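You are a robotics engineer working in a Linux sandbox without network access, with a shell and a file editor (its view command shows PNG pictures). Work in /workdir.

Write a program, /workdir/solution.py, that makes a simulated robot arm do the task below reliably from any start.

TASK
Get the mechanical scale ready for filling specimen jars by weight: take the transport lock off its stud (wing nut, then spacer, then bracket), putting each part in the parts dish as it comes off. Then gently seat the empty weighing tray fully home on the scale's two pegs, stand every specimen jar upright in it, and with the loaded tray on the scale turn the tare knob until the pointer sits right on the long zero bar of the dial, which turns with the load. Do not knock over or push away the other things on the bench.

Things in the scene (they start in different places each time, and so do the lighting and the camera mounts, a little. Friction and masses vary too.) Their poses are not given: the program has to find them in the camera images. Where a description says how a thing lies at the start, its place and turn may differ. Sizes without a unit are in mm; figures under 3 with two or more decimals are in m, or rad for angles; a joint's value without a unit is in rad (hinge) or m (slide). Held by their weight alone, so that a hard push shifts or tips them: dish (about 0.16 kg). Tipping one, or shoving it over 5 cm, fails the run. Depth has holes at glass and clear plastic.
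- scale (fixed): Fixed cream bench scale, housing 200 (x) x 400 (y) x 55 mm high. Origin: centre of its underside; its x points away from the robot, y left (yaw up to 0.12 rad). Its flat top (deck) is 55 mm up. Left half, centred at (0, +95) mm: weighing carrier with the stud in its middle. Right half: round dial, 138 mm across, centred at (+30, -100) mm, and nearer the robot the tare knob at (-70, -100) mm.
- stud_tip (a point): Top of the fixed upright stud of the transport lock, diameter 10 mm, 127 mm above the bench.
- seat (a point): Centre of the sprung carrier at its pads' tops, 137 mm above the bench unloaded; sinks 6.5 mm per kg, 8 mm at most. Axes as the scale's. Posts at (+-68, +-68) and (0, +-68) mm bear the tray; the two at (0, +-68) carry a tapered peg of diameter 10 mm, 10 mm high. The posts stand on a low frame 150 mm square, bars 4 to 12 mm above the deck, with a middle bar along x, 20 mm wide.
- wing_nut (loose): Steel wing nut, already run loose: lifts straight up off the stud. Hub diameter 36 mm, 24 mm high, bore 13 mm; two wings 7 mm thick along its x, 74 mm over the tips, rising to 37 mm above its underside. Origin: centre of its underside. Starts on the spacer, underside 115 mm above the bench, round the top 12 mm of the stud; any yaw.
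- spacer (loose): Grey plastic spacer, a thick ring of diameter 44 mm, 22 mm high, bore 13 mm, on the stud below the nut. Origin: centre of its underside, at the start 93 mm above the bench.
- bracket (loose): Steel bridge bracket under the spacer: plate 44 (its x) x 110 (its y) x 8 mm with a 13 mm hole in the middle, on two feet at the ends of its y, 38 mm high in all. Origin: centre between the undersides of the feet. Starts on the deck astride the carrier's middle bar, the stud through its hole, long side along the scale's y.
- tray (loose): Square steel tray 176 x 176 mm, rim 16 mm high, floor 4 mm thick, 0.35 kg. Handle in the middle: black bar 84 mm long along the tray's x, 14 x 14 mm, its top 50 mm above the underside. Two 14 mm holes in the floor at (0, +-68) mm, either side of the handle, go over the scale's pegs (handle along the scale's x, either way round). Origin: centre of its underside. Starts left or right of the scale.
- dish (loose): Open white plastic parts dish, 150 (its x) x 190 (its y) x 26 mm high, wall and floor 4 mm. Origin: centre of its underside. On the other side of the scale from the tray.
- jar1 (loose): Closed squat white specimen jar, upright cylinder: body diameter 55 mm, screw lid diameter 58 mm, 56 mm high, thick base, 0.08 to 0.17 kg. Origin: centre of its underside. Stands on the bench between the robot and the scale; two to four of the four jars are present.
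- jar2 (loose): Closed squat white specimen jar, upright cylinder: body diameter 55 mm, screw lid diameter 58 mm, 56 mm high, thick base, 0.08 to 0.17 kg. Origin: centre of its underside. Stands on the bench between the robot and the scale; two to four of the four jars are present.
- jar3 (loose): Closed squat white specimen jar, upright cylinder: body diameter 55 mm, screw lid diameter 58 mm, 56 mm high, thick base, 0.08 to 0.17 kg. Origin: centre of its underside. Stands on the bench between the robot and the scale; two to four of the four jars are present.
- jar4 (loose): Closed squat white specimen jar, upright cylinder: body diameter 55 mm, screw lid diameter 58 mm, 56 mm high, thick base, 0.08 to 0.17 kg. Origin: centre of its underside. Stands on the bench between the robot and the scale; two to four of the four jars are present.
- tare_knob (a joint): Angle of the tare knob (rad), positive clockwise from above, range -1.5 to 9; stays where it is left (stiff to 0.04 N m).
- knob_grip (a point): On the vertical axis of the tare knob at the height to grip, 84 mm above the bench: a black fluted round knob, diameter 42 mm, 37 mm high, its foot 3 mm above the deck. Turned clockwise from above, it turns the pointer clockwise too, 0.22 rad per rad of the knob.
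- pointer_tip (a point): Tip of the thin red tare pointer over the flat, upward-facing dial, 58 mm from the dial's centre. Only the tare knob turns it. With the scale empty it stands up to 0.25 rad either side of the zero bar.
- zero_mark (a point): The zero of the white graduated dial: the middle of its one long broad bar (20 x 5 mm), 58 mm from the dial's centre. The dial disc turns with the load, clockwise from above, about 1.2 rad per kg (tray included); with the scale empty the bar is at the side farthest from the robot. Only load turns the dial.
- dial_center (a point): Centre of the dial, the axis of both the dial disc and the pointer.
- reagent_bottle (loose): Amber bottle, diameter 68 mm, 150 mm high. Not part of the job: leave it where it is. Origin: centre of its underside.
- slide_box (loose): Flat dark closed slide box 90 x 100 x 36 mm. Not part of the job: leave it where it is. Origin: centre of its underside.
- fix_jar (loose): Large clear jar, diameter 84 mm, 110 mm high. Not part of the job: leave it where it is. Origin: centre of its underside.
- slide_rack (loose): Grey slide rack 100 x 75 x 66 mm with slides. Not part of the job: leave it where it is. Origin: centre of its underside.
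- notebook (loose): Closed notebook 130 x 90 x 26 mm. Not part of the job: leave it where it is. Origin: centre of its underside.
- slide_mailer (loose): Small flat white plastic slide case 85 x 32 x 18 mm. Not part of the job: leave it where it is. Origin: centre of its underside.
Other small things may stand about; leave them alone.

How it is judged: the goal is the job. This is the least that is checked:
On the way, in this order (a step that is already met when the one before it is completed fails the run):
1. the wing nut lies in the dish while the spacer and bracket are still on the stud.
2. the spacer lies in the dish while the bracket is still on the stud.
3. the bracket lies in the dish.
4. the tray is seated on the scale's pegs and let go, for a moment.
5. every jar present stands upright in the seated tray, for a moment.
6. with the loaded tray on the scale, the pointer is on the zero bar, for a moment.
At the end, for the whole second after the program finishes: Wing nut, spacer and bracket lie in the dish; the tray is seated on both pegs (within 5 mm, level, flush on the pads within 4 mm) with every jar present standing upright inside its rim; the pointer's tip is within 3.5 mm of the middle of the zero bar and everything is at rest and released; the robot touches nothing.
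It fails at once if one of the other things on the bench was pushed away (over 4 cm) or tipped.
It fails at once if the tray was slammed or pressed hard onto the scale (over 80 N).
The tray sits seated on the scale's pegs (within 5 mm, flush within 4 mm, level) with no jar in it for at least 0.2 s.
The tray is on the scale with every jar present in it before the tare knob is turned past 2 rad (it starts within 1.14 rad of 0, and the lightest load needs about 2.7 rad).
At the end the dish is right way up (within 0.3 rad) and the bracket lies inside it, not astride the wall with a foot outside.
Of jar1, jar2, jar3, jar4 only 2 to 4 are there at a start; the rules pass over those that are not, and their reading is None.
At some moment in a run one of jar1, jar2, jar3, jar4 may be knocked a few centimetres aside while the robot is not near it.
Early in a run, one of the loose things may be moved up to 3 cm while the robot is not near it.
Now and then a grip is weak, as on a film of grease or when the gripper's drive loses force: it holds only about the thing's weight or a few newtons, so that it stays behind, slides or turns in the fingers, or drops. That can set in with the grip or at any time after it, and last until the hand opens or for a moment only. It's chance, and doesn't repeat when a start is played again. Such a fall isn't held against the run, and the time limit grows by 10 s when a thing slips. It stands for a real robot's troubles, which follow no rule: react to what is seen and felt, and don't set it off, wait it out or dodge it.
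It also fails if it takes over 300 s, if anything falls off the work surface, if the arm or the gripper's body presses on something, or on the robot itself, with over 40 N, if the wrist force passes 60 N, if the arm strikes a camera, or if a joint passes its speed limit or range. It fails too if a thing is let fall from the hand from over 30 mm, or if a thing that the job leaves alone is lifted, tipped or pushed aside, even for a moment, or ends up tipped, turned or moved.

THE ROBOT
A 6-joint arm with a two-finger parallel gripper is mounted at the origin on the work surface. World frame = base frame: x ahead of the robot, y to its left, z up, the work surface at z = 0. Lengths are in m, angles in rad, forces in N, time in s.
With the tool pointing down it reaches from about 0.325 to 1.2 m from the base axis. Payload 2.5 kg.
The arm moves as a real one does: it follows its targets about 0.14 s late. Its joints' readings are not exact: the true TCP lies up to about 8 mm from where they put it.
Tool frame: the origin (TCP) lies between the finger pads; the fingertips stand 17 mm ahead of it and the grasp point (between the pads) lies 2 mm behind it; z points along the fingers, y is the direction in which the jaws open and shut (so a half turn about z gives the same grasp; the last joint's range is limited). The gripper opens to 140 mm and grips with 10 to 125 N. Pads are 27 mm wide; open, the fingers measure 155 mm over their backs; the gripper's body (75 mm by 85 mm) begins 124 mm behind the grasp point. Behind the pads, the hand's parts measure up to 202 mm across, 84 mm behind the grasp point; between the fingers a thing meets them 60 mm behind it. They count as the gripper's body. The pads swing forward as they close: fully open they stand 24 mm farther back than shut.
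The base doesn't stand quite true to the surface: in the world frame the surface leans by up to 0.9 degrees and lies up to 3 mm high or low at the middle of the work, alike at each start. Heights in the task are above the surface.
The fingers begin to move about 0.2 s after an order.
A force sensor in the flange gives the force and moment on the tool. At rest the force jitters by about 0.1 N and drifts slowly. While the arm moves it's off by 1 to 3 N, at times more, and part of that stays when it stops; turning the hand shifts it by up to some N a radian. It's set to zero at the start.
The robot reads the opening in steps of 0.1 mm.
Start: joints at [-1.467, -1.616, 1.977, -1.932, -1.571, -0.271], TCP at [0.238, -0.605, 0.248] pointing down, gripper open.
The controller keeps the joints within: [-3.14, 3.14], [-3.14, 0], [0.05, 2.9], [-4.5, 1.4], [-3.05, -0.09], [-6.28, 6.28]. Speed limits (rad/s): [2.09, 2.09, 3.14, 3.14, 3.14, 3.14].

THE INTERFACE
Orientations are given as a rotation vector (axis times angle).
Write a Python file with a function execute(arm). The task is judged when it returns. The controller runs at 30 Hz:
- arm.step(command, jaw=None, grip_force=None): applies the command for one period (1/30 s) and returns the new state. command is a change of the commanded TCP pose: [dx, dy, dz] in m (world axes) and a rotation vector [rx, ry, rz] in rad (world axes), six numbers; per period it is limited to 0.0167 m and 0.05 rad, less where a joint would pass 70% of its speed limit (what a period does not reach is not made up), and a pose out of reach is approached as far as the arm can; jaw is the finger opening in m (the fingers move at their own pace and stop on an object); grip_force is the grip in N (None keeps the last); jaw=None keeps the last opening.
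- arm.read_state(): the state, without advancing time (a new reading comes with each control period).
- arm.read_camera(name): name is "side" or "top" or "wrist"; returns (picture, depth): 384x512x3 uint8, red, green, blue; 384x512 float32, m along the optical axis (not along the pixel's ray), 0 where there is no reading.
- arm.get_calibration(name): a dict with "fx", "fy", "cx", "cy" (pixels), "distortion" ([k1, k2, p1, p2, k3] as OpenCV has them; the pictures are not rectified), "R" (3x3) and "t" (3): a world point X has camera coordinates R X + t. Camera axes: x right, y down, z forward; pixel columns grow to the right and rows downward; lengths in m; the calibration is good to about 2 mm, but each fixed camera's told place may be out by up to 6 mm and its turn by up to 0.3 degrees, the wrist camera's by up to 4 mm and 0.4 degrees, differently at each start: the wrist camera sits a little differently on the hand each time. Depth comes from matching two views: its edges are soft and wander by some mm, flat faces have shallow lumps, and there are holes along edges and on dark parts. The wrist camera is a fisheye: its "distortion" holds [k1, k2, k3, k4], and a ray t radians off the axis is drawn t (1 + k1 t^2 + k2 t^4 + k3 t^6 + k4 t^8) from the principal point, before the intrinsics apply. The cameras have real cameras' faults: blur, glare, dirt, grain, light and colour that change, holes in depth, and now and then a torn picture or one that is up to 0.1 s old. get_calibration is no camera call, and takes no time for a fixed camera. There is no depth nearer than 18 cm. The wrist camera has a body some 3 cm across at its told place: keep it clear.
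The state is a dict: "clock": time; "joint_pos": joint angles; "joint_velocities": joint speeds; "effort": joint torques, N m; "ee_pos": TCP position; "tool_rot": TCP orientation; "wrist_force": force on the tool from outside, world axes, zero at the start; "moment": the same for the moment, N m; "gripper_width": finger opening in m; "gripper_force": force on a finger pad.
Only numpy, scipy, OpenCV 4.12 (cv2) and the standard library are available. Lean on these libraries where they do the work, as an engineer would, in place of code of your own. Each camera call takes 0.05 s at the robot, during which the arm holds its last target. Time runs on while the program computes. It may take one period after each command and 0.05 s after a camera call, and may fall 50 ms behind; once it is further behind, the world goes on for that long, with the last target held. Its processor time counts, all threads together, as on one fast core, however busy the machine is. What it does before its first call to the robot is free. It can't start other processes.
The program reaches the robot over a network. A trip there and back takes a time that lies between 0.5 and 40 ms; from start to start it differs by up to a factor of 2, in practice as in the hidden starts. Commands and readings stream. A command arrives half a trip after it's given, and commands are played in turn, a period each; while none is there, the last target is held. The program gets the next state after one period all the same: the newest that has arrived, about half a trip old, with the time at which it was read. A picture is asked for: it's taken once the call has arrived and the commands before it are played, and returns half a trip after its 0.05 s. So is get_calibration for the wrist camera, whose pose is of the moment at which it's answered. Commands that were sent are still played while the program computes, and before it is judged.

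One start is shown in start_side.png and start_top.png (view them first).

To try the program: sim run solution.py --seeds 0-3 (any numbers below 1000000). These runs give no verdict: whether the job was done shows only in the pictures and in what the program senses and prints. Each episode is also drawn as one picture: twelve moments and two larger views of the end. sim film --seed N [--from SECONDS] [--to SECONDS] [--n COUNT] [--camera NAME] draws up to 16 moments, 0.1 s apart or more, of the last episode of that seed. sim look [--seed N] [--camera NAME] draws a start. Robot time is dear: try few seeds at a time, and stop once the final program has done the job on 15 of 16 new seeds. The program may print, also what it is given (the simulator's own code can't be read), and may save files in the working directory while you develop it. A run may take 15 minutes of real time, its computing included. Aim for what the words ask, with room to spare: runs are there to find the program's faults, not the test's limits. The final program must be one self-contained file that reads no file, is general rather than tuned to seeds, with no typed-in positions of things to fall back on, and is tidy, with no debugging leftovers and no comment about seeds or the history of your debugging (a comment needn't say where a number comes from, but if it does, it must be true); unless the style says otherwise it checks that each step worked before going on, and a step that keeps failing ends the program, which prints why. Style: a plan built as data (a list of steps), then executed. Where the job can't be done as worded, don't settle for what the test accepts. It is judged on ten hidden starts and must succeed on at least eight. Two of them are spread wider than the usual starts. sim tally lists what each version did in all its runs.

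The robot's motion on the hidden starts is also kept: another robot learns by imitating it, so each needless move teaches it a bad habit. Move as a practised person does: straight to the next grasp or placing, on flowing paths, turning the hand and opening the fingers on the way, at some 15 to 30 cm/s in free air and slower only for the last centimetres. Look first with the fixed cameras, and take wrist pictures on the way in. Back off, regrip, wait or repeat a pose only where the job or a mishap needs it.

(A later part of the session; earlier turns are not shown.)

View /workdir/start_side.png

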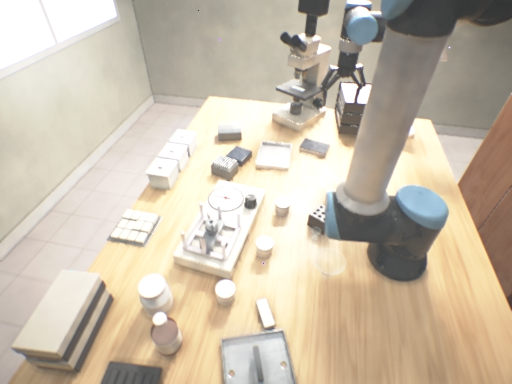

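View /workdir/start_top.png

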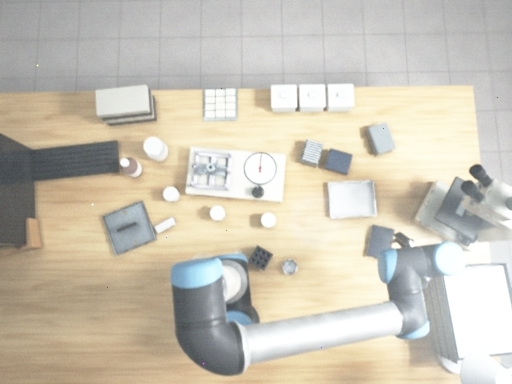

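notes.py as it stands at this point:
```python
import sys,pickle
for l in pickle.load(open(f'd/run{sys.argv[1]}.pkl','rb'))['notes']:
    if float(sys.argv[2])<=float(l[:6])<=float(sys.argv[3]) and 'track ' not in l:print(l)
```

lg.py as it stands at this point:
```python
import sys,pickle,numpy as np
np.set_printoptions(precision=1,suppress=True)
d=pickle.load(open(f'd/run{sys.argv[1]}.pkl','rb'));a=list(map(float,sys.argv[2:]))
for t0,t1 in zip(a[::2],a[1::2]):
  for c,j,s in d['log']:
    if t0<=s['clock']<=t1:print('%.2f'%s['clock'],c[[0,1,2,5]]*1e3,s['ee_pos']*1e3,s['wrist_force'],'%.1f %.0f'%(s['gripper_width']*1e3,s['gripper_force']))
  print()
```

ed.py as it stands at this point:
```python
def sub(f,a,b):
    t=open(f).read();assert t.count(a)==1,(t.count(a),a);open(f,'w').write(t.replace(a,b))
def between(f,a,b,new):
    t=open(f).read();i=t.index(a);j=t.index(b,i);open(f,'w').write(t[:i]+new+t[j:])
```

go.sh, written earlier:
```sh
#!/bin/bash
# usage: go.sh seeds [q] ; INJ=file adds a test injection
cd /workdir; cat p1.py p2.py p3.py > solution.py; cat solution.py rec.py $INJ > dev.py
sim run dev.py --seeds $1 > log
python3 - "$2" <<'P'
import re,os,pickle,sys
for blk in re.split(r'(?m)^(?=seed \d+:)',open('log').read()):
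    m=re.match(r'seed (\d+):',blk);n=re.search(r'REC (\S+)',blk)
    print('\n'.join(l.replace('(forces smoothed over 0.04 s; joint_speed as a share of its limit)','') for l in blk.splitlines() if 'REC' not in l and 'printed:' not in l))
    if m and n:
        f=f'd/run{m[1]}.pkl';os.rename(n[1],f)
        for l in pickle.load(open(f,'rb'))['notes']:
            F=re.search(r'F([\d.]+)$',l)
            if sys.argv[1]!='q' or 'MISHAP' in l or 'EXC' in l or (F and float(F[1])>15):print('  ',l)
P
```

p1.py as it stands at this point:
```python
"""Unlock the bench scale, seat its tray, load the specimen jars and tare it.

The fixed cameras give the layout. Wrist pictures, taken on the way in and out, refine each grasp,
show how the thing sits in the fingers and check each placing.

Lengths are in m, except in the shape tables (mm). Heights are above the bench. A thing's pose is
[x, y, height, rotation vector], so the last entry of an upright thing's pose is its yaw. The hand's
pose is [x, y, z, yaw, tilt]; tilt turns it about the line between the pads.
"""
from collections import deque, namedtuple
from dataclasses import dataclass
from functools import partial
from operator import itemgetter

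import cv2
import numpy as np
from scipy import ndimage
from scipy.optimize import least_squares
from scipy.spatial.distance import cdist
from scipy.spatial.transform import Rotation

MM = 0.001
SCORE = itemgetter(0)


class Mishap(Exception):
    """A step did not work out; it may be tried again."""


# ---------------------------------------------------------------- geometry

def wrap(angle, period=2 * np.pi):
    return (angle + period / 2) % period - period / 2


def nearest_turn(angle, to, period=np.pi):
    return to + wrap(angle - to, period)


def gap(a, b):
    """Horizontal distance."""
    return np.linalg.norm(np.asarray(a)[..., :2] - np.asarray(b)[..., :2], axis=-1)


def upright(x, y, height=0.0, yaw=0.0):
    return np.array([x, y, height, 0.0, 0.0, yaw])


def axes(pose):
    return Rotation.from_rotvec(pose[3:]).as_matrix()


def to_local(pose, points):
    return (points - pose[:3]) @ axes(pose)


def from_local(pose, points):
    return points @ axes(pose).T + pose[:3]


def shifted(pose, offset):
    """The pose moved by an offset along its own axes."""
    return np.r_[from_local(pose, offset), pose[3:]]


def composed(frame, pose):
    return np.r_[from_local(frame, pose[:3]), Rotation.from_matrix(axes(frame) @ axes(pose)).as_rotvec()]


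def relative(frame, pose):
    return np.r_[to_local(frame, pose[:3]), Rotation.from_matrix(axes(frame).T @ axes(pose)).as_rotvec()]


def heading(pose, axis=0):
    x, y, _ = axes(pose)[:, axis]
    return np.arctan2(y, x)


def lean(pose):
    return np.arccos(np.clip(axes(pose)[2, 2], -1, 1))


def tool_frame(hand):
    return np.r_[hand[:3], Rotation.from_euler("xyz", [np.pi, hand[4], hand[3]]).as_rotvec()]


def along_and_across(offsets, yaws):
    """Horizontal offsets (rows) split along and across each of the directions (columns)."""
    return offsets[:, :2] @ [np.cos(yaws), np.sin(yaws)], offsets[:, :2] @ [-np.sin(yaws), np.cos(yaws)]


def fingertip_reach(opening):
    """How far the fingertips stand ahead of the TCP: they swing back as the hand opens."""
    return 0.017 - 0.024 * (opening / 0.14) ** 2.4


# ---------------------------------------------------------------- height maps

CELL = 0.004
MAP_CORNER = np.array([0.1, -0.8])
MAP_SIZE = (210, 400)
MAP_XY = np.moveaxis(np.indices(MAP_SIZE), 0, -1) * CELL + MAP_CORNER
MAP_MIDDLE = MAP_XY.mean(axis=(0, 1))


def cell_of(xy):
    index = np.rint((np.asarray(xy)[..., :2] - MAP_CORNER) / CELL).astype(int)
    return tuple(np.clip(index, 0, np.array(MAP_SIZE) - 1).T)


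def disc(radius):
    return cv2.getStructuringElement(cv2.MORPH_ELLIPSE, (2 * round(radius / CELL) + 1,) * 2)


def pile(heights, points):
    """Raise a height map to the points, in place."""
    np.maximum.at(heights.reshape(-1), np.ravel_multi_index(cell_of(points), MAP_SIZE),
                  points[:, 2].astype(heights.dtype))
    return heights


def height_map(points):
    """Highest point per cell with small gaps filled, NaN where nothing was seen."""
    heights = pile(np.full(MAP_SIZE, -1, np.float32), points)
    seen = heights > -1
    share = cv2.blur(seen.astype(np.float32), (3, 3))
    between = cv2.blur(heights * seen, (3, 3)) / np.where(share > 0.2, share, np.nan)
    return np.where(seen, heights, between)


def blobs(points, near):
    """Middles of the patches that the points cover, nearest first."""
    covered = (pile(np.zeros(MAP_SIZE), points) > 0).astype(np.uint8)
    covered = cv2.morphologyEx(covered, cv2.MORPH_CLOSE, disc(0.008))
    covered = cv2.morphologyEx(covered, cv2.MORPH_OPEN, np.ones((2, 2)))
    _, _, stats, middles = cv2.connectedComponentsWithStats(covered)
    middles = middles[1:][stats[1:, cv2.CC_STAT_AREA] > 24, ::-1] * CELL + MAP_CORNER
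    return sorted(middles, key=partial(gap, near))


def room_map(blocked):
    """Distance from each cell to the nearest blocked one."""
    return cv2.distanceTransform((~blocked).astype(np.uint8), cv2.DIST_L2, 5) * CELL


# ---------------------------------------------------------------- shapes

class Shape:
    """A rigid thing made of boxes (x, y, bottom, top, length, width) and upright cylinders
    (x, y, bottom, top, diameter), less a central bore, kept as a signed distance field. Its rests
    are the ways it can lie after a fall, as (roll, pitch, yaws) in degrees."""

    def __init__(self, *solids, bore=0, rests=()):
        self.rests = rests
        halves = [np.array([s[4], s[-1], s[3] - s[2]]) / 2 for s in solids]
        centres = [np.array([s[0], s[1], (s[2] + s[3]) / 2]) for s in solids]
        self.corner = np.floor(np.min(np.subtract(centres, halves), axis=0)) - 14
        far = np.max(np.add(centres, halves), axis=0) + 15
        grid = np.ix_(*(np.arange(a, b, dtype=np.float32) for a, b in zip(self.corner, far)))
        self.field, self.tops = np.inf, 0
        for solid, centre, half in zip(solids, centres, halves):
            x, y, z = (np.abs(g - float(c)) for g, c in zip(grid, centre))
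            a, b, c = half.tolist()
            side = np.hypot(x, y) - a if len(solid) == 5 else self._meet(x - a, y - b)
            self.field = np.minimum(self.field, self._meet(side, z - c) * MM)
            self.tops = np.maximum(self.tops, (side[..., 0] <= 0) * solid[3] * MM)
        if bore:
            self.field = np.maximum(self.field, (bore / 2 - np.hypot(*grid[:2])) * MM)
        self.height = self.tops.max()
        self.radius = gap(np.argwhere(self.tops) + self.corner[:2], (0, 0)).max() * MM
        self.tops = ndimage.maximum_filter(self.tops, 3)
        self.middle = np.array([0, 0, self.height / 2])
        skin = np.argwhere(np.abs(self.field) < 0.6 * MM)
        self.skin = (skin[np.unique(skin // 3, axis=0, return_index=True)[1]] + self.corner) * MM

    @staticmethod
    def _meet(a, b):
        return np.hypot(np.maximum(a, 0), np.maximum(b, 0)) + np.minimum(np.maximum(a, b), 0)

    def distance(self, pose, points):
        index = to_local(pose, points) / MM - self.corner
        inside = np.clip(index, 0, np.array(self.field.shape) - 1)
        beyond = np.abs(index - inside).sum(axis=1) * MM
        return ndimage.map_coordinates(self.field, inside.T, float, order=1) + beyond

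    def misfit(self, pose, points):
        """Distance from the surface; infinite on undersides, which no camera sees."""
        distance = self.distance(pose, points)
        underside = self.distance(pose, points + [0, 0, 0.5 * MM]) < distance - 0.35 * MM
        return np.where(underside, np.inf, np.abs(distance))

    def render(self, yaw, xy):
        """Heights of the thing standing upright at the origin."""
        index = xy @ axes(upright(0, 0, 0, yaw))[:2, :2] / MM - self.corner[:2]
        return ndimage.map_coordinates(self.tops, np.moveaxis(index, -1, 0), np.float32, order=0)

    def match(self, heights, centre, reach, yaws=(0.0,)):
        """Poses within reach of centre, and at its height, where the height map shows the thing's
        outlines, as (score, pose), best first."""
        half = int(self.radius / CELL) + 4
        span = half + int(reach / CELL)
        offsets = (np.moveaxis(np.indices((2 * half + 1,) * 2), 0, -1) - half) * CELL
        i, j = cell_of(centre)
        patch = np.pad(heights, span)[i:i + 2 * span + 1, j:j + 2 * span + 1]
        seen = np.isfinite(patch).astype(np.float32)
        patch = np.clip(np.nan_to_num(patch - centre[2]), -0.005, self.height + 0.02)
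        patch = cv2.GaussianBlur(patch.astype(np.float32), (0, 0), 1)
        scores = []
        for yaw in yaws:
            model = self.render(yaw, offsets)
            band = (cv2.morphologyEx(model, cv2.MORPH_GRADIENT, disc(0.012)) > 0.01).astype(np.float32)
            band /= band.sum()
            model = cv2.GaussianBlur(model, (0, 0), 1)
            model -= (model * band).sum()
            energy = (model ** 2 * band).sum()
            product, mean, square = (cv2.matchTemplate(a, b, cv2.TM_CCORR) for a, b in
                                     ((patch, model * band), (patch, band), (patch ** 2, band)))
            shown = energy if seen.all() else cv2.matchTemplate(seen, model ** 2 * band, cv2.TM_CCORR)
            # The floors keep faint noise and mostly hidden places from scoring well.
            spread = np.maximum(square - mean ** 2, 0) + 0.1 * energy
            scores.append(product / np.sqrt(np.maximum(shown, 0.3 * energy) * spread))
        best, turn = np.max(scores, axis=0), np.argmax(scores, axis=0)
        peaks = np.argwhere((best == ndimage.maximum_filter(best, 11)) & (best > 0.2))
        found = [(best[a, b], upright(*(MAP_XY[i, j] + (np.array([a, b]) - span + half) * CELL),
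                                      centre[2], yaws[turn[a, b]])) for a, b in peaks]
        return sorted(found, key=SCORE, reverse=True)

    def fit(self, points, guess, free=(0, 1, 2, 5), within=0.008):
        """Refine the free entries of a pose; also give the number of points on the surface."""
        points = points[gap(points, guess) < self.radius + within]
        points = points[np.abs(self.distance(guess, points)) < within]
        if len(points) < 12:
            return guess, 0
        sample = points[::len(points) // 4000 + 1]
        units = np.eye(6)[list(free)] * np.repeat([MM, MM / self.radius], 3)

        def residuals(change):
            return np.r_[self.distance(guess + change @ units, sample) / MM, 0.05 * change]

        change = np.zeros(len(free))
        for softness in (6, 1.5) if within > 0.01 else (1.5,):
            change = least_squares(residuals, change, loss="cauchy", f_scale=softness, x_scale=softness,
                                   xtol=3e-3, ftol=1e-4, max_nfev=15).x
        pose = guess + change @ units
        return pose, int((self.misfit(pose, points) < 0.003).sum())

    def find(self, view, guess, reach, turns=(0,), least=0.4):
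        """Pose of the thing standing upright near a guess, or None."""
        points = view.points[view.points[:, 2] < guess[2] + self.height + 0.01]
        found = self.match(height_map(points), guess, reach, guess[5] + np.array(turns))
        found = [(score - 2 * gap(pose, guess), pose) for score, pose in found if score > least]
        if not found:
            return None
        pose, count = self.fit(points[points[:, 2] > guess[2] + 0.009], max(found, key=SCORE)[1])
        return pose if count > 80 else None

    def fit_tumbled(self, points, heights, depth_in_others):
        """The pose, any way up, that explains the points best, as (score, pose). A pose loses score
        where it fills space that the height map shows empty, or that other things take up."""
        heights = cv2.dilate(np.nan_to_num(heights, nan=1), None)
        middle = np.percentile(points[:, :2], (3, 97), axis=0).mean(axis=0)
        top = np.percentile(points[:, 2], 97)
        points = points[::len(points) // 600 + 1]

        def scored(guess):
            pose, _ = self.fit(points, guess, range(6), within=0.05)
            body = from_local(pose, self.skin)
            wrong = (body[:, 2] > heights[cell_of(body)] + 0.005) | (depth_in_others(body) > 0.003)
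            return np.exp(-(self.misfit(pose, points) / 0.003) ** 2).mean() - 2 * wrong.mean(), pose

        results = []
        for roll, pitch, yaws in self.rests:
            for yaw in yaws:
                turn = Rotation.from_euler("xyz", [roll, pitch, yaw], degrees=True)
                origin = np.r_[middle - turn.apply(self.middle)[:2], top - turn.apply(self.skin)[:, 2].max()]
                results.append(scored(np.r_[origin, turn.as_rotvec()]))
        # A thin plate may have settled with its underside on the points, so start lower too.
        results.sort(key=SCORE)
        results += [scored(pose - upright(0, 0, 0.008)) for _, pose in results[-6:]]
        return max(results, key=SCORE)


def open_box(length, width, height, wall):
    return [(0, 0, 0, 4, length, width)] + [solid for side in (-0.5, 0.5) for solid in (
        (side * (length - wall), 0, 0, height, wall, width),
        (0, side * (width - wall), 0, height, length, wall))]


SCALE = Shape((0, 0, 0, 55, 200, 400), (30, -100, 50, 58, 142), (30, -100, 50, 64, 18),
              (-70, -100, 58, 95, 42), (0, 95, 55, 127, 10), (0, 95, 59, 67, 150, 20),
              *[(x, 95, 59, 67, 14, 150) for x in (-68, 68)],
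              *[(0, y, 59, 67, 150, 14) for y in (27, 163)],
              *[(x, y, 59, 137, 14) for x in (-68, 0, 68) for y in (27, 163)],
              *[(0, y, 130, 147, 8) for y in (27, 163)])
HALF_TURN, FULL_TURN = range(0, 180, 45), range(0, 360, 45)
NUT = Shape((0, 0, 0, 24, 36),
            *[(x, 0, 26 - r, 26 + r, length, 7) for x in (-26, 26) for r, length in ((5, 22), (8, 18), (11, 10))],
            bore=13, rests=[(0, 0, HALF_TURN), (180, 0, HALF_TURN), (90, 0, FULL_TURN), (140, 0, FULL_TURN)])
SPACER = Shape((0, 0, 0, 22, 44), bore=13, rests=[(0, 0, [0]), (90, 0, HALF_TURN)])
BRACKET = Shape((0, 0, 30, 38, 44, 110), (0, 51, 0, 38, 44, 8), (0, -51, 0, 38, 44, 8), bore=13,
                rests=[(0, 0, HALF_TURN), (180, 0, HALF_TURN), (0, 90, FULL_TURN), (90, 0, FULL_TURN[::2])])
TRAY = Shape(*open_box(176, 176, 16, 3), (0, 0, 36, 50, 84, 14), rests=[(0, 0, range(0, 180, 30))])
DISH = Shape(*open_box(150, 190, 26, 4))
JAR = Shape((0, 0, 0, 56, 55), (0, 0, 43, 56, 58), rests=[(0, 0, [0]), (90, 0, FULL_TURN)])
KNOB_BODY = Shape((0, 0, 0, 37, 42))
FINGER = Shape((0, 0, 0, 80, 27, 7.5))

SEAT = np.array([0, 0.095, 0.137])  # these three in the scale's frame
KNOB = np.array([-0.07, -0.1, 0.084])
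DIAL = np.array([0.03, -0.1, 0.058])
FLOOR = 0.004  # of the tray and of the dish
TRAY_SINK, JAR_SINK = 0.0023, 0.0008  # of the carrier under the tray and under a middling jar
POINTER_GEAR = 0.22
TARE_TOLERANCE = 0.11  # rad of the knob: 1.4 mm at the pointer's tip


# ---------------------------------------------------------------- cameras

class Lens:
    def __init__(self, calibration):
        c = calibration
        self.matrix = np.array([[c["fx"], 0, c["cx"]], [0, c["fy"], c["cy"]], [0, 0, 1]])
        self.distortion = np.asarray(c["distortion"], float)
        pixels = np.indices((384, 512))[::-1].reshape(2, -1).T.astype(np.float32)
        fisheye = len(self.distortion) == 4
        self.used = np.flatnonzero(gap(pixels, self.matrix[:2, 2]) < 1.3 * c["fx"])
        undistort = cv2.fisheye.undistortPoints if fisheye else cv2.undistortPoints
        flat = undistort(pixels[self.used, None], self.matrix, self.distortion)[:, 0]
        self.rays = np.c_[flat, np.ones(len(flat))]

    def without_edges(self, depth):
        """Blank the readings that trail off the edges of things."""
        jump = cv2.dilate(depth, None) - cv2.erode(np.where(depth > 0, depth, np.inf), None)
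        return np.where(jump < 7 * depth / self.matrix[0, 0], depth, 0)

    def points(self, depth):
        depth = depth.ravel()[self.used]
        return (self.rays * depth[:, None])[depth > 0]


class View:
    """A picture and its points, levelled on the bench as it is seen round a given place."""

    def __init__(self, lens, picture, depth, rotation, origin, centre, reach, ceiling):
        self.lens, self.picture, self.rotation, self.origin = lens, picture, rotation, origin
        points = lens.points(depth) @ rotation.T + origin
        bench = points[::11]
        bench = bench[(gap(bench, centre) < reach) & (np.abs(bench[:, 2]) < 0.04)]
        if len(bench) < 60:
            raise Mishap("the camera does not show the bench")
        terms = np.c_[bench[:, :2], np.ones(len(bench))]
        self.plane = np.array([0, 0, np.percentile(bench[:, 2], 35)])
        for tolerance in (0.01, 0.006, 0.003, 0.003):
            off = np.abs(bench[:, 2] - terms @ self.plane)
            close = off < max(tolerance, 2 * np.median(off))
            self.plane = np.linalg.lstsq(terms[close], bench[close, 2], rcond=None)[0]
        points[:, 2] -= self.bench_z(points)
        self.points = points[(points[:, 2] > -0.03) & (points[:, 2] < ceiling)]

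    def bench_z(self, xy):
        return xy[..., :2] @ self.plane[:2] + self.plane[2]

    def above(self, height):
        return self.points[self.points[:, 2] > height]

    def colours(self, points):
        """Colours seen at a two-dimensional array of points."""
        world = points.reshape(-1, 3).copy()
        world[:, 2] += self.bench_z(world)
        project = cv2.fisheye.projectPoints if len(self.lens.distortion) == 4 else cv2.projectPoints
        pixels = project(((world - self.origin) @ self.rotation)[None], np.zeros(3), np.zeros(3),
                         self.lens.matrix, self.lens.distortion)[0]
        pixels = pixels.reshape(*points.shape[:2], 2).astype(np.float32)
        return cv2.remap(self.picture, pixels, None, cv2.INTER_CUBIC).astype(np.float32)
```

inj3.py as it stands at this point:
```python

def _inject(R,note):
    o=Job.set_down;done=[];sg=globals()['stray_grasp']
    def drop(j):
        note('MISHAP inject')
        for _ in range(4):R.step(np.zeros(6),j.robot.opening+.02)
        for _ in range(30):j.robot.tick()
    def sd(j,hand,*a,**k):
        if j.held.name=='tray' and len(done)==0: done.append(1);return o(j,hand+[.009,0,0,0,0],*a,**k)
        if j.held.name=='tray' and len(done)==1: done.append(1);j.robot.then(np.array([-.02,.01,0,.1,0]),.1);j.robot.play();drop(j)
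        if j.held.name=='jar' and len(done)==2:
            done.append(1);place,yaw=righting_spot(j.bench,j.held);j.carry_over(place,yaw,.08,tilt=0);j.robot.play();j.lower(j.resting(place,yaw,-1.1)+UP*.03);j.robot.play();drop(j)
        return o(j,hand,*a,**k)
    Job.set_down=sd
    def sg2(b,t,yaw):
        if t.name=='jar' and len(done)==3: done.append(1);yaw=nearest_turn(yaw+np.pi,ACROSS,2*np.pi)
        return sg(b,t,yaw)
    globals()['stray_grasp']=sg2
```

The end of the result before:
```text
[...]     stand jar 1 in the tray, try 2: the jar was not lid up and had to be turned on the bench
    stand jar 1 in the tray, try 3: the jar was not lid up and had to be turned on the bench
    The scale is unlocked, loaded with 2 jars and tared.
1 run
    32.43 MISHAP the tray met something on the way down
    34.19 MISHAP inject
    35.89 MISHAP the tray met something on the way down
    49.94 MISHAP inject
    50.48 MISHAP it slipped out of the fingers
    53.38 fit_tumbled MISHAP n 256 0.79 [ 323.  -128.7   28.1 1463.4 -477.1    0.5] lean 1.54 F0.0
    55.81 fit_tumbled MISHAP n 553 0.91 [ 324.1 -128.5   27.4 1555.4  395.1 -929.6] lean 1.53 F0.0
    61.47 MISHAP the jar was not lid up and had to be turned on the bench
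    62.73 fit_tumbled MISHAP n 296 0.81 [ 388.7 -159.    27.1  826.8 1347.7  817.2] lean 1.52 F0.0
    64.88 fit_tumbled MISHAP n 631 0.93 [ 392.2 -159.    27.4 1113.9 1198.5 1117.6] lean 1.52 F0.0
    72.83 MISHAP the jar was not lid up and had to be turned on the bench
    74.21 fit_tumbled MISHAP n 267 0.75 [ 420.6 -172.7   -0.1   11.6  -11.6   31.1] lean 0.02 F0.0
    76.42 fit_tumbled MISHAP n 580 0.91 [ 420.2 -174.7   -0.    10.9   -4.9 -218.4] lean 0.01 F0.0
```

```bash
cd /workdir; python3 notes.py 14 31 39;python3 notes.py 14 55 73; python3 lg.py 14 32.1 32.7 | awk 'NR%2'; sim tally | tail -3
```

```text
 31.60 measure_hold True [ 0.2 -0.4 39.8] up [ -10.6   26.  -999.6] F0.0
 31.60 look the tray in the hand True lvl 6.4 pics 12 F6.3
 32.43 MISHAP the tray met something on the way down
 33.66 measure_hold True [-0.3  0.2 41.7] up [ -15.5   -5.8 -999.9] F0.0
 33.66 look the tray in the hand True lvl 7.2 pics 13 F7.8
 34.19 MISHAP inject
 35.89 MISHAP the tray met something on the way down
 37.01 measure_hold True [ 3.8 -0.8 66.3] up [ 127.5   12.  -991.8] F0.0
 37.01 look the tray in the hand True lvl 6.1 pics 14 F6.5
 38.21 set_down short 0.0 tilt -0.13 F5.9
 38.48 let_go  F2.4
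 38.99 look the tray flush on its pegs [633.9  86.1 134.8   0.3   0.2  94.2] lvl 6.1 pics 15 F2.8
 55.81 fit_tumbled MISHAP n 553 0.91 [ 324.1 -128.5   27.4 1555.4  395.1 -929.6] lean 1.53 F0.0
 55.81 look the jar [ 324.1 -128.5   27.4 1555.4  395.1 -929.6] lvl 7.8 pics 19 F3.0
 56.88 grip w 55.3 gf 20 at [ 315.  -154.    62.9 -314.8   -0. ] F6.0
 56.88 take [ 315.  -154.    55.1] -0.31 0.057 F6.0
 59.33 measure_hold True [  1.  -26.9  28.8] up [ 253.4   -9.7 -967.3] F0.0
 59.33 look the bench True lvl 7.3 pics 20 F3.7
 60.36 set_down short -0.0 tilt 0.00 F2.8
 60.63 let_go  F1.4
 61.47 MISHAP the jar was not lid up and had to be turned on the bench
 62.73 fit_tumbled MISHAP n 296 0.81 [ 388.7 -159.    27.1  826.8 1347.7  817.2] lean 1.52 F0.0
 64.88 fit_tumbled MISHAP n 631 0.93 [ 392.2 -159.    27.4 1113.9 1198.5 1117.6] lean 1.52 F0.0
 64.88 look the jar [ 392.2 -159.    27.4 1113.9 1198.5 1117.6] lvl 7.1 pics 22 F3.8
 66.21 grip w 55.5 gf 19 at [ 420.1 -160.6   40.8  -34.7   -0. ] F5.9
 66.21 take [ 420.1 -160.6   33.7] -0.03 0.055 F5.9
 67.95 measure_hold True [ 4.7  2.1 35.5] up [ 111.1  983.4 -143.4] F0.0
 67.95 look the bench True lvl 7.1 pics 23 F3.2
 70.52 set_down short 0.0 tilt -1.05 F2.7
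 70.79 let_go  F1.8
 72.83 MISHAP the jar was not lid up and had to be turned on the bench
32.10 [ 0.   0.  -0.8  0. ] [644.4  85.8 198.8] [-0.4  0.5 -3.2] 12.3 39
32.17 [ 0.   0.  -0.8  0. ] [644.7  85.8 196.1] [-0.6  0.6 -3.4] 12.3 39
32.23 [ 0.   0.  -0.8  0. ] [644.9  85.8 194.1] [-0.1  1.  -1.1] 12.3 39
32.30 [ 0.   0.  -0.8  0. ] [645.1  85.7 192.5] [-0.3  1.2  1. ] 12.3 40
32.37 [ 0.   0.  -0.8  0. ] [645.2  85.7 191. ] [-1.2  1.2  3.9] 12.3 40
32.43 [ 0.1 -0.   4.4  0. ] [645.4  85.7 189.6] [-1.7  1.6  5.2] 12.3 40
32.50 [0.  0.  0.6 0. ] [645.3  85.7 189.4] [-0.7  1.3  2.8] 12.3 40
32.57 [0.  0.  2.7 0. ] [645.3  85.7 190.8] [-0.3  1.1  0.6] 12.3 40
32.63 [0.  0.  5.8 0. ] [645.1  85.7 193.2] [-0.4  0.3 -4.3] 12.3 39
32.70 [0.  0.  7.9 0. ] [644.7  85.8 198.6] [-0.1  1.2 -6.2] 12.3 39
version 11, dev.py: 2 runs, on seeds 11-12; peak wrist force 15 N, highest fall 109 mm, largest shift of a thing to be left alone 2 mm
version 12, dev.py: 1 runs, on seeds 14; peak wrist force 9 N, highest fall 20 mm, largest shift of a thing to be left alone 0 mm
The program as it stands hasn't run.
```

```bash
cd /workdir; python3 - <<'E'
from ed import *
between('p1.py','    """A rigid thing made of boxes',"    @staticmethod\n    def _meet",'''    """A rigid thing made of boxes (x, y, bottom, top, length, width) and upright cylinders
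    (x, y, bottom, top, diameter), less a central bore, kept as a signed distance field.

    rests: the ways it can lie after a fall, as (roll, pitch, yaws) in degrees.
    backing: a solid under a thin floor, in the field only, so that fits cannot settle on its underside.
    """

    def __init__(self, *solids, bore=0, rests=(), backing=None):
        bounds = np.array([[s[0] + side * s[4], s[1] + side * s[-1], z]
                           for s in solids for side, z in ((-0.5, s[2]), (0.5, s[3]))])
        self.corner = np.floor(bounds.min(axis=0)) - 14
        x, y, z = np.ix_(*(np.arange(a, b + 15, dtype=np.float32) for a, b in zip(self.corner, bounds.max(axis=0))))

        def field_of(solid):
            middle_x, middle_y, bottom, top, *size = solid
            a, b = np.abs(x - middle_x), np.abs(y - middle_y)
            side = np.hypot(a, b) - size[0] / 2 if len(size) == 1 else self._meet(a - size[0] / 2, b - size[1] / 2)
            return self._meet(side, np.maximum(bottom - z, z - top)) * MM

        self.field = reduce(np.minimum, map(field_of, solids))
        if bore:
            self.field = np.maximum(self.field, (bore / 2 - np.hypot(x, y)) * MM)
        tops = np.where(self.field <= 0, z * MM, 0).max(axis=2)
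        self.tops, self.height = ndimage.maximum_filter(tops, 3), tops.max()
        self.radius = gap(np.argwhere(tops) + self.corner[:2], (0, 0)).max() * MM
        self.middle = np.array([0, 0, self.height / 2])
        skin = np.argwhere(np.abs(self.field) < 0.6 * MM)
        self.skin = (skin[np.unique(skin // 3, axis=0, return_index=True)[1]] + self.corner) * MM
        if backing:
            self.field = np.minimum(self.field, field_of(backing))

''')
sub('p1.py',"import partial","import partial, reduce")
sub('p1.py',"rests=[(0, 0, range(0, 180, 30))])","rests=[(0, 0, range(0, 180, 30))],\n             backing=(0, 0, -30, 4, 176, 176))")
sub('p1.py',"open_box(150, 190, 26, 4))","open_box(150, 190, 26, 4))")
sub('inj3.py',"if j.held.name=='tray' and len(done)==0: done.append(1);return o(j,hand+[.009,0,0,0,0],*a,**k)","if j.held.name=='tray' and len(done)==0: done.extend([1,1]);return o(j,hand+[.0035,0,0,0,0],*a,**k)")
sub('inj3.py',"len(done)==3: done.append(1);yaw","len(done)==3 and abs(wrap(sg(b,t,yaw).yaw-yaw))<.5: done.append(1);yaw")
open('inj3.py','a').write('''    step=R.step;n=[0]
    def s2(c,jaw=None,f=None):
        if f==15 and R.job.robot.gripping:
            n[0]+=1
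            if 20<n[0]<55: jaw=.046
        return step(c,jaw,f)
    R.step=s2
''')
E
INJ=inj3.py ./go.sh 14 q; python3 notes.py 14 0 200 | grep -E 'hold|dial|knob|flush|set_down|grip'
```

```text

seed 14: stopped at 48.75 s: the program stopped with an error, or used up its computing time (48.75 s, 0.38 s of it while the program computed)
  peaks : {'wrist_N': 6.36, 'joint_speed': 0.55}
    Traceback (most recent call last):
      File "/workdir/dev.py", line 1314, in execute
        try: _execute(R); note('returned')
             ~~~~~~~~^^^
      File "/workdir/dev.py", line 1267, in execute
        if perform(job, SURVEY) and all(perform(job, step) for step in make_plan(job.bench)):
                                    ~~~^^^^^^^^^^^^^^^^^^^^^^^^^^^^^^^^^^^^^^^^^^^^^^^^^^^^^
      File "/workdir/dev.py", line 1267, in <genexpr>
        if perform(job, SURVEY) and all(perform(job, step) for step in make_plan(job.bench)):
                                        ~~~~~~~^^^^^^^^^^^
      File "/workdir/dev.py", line 1255, in perform
        step.action(job, *step.arguments)
        ~~~~~~~~~~~^^^^^^^^^^^^^^^^^^^^^^
      File "/workdir/dev.py", line 1157, in load_jar
        if not self.held and not self.fetch_jar(jar):
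                                 ~~~~~~~~~~~~~~^^^^^
      File "/workdir/dev.py", line 1176, in fetch_jar
        self.relocate(jar)
        ~~~~~~~~~~~~~^^^^^
      File "/workdir/dev.py", line 962, in relocate
        if thing.astray and not self.search(thing):
                                ~~~~~~~~~~~^^^^^^^
      File "/workdir/dev.py", line 952, in search
        pose = bench.find_stray(thing, robot.wrist_view())
      File "/workdir/dev.py", line 793, in find_stray
        best = max(best, thing.shape.fit_tumbled(near, heights, depth_in_others), key=SCORE)
                         ~~~~~~~~~~~~~~~~~~~~~~~^^^^^^^^^^^^^^^^^^^^^^^^^^^^^^^^
      File "/workdir/dev.py", line 1292, in w
        n=len(R.log); r=o(self,*a,**k)
                        ~^^^^^^^^^^^^^
      File "/workdir/dev.py", line 276, in fit_tumbled
        for roll, pitch, yaws in self.rests:
                                 ^^^^^^^^^^
    AttributeError: 'Shape' object has no attribute 'rests'
    put the spacer in the dish, try 1: it slipped out of the fingers
    stand jar 1 in the tray, try 1: it slipped out of the fingers
1 run
    12.75 MISHAP it slipped out of the fingers
    45.52 MISHAP inject
    46.06 MISHAP it slipped out of the fingers
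    48.75 EXC
  5.18 grip w 33.6 gf 20 at [ 636.1   86.2  143.2 -233.4    0. ] F3.4
  7.54 measure_hold True [ 0.4  0.6 26.2] up [ -23.3   -8.6 -999.7] F0.0
  8.41 set_down short 0.0 tilt 0.00 F2.5
 12.28 grip w 41.7 gf 21 at [  636.3    86.    121.3 -1480.3     0. ] F3.4
 14.54 grip w 41.7 gf 21 at [  636.5    85.8   120.8 -1479.8     0. ] F2.9
 16.79 measure_hold True [-0.5  0.  22.3] up [ -10.5    2.8 -999.9] F0.0
 17.69 set_down short 0.0 tilt 0.00 F2.1
 21.33 grip w 43.0 gf 20 at [  636.5    85.9    97.  -1479.5     0. ] F3.7
 23.96 measure_hold True [-0.3 -0.5 36.3] up [   -3.6     4.4 -1000. ] F0.0
 24.86 set_down short 0.0 tilt 0.00 F3.3
 30.43 grip w 12.3 gf 40 at [  426.3  -492.9    48.9 -1582.6     0. ] F4.4
 33.56 measure_hold True [ 0.1  0.2 41.8] up [ -14.    -5.3 -999.9] F0.0
 34.52 set_down short 0.0 tilt 0.00 F5.8
 35.25 look the tray flush on its pegs [637.7  86.  135.    0.4  -0.2  89.6] lvl 5.8 pics 14 F3.3
 37.81 grip w 57.0 gf 20 at [  426.5   155.9    44.6 -2312.6     0. ] F8.2
 39.73 measure_hold True [-1.1 -0.7 38.7] up [    7.3     6.  -1000. ] F0.0
```

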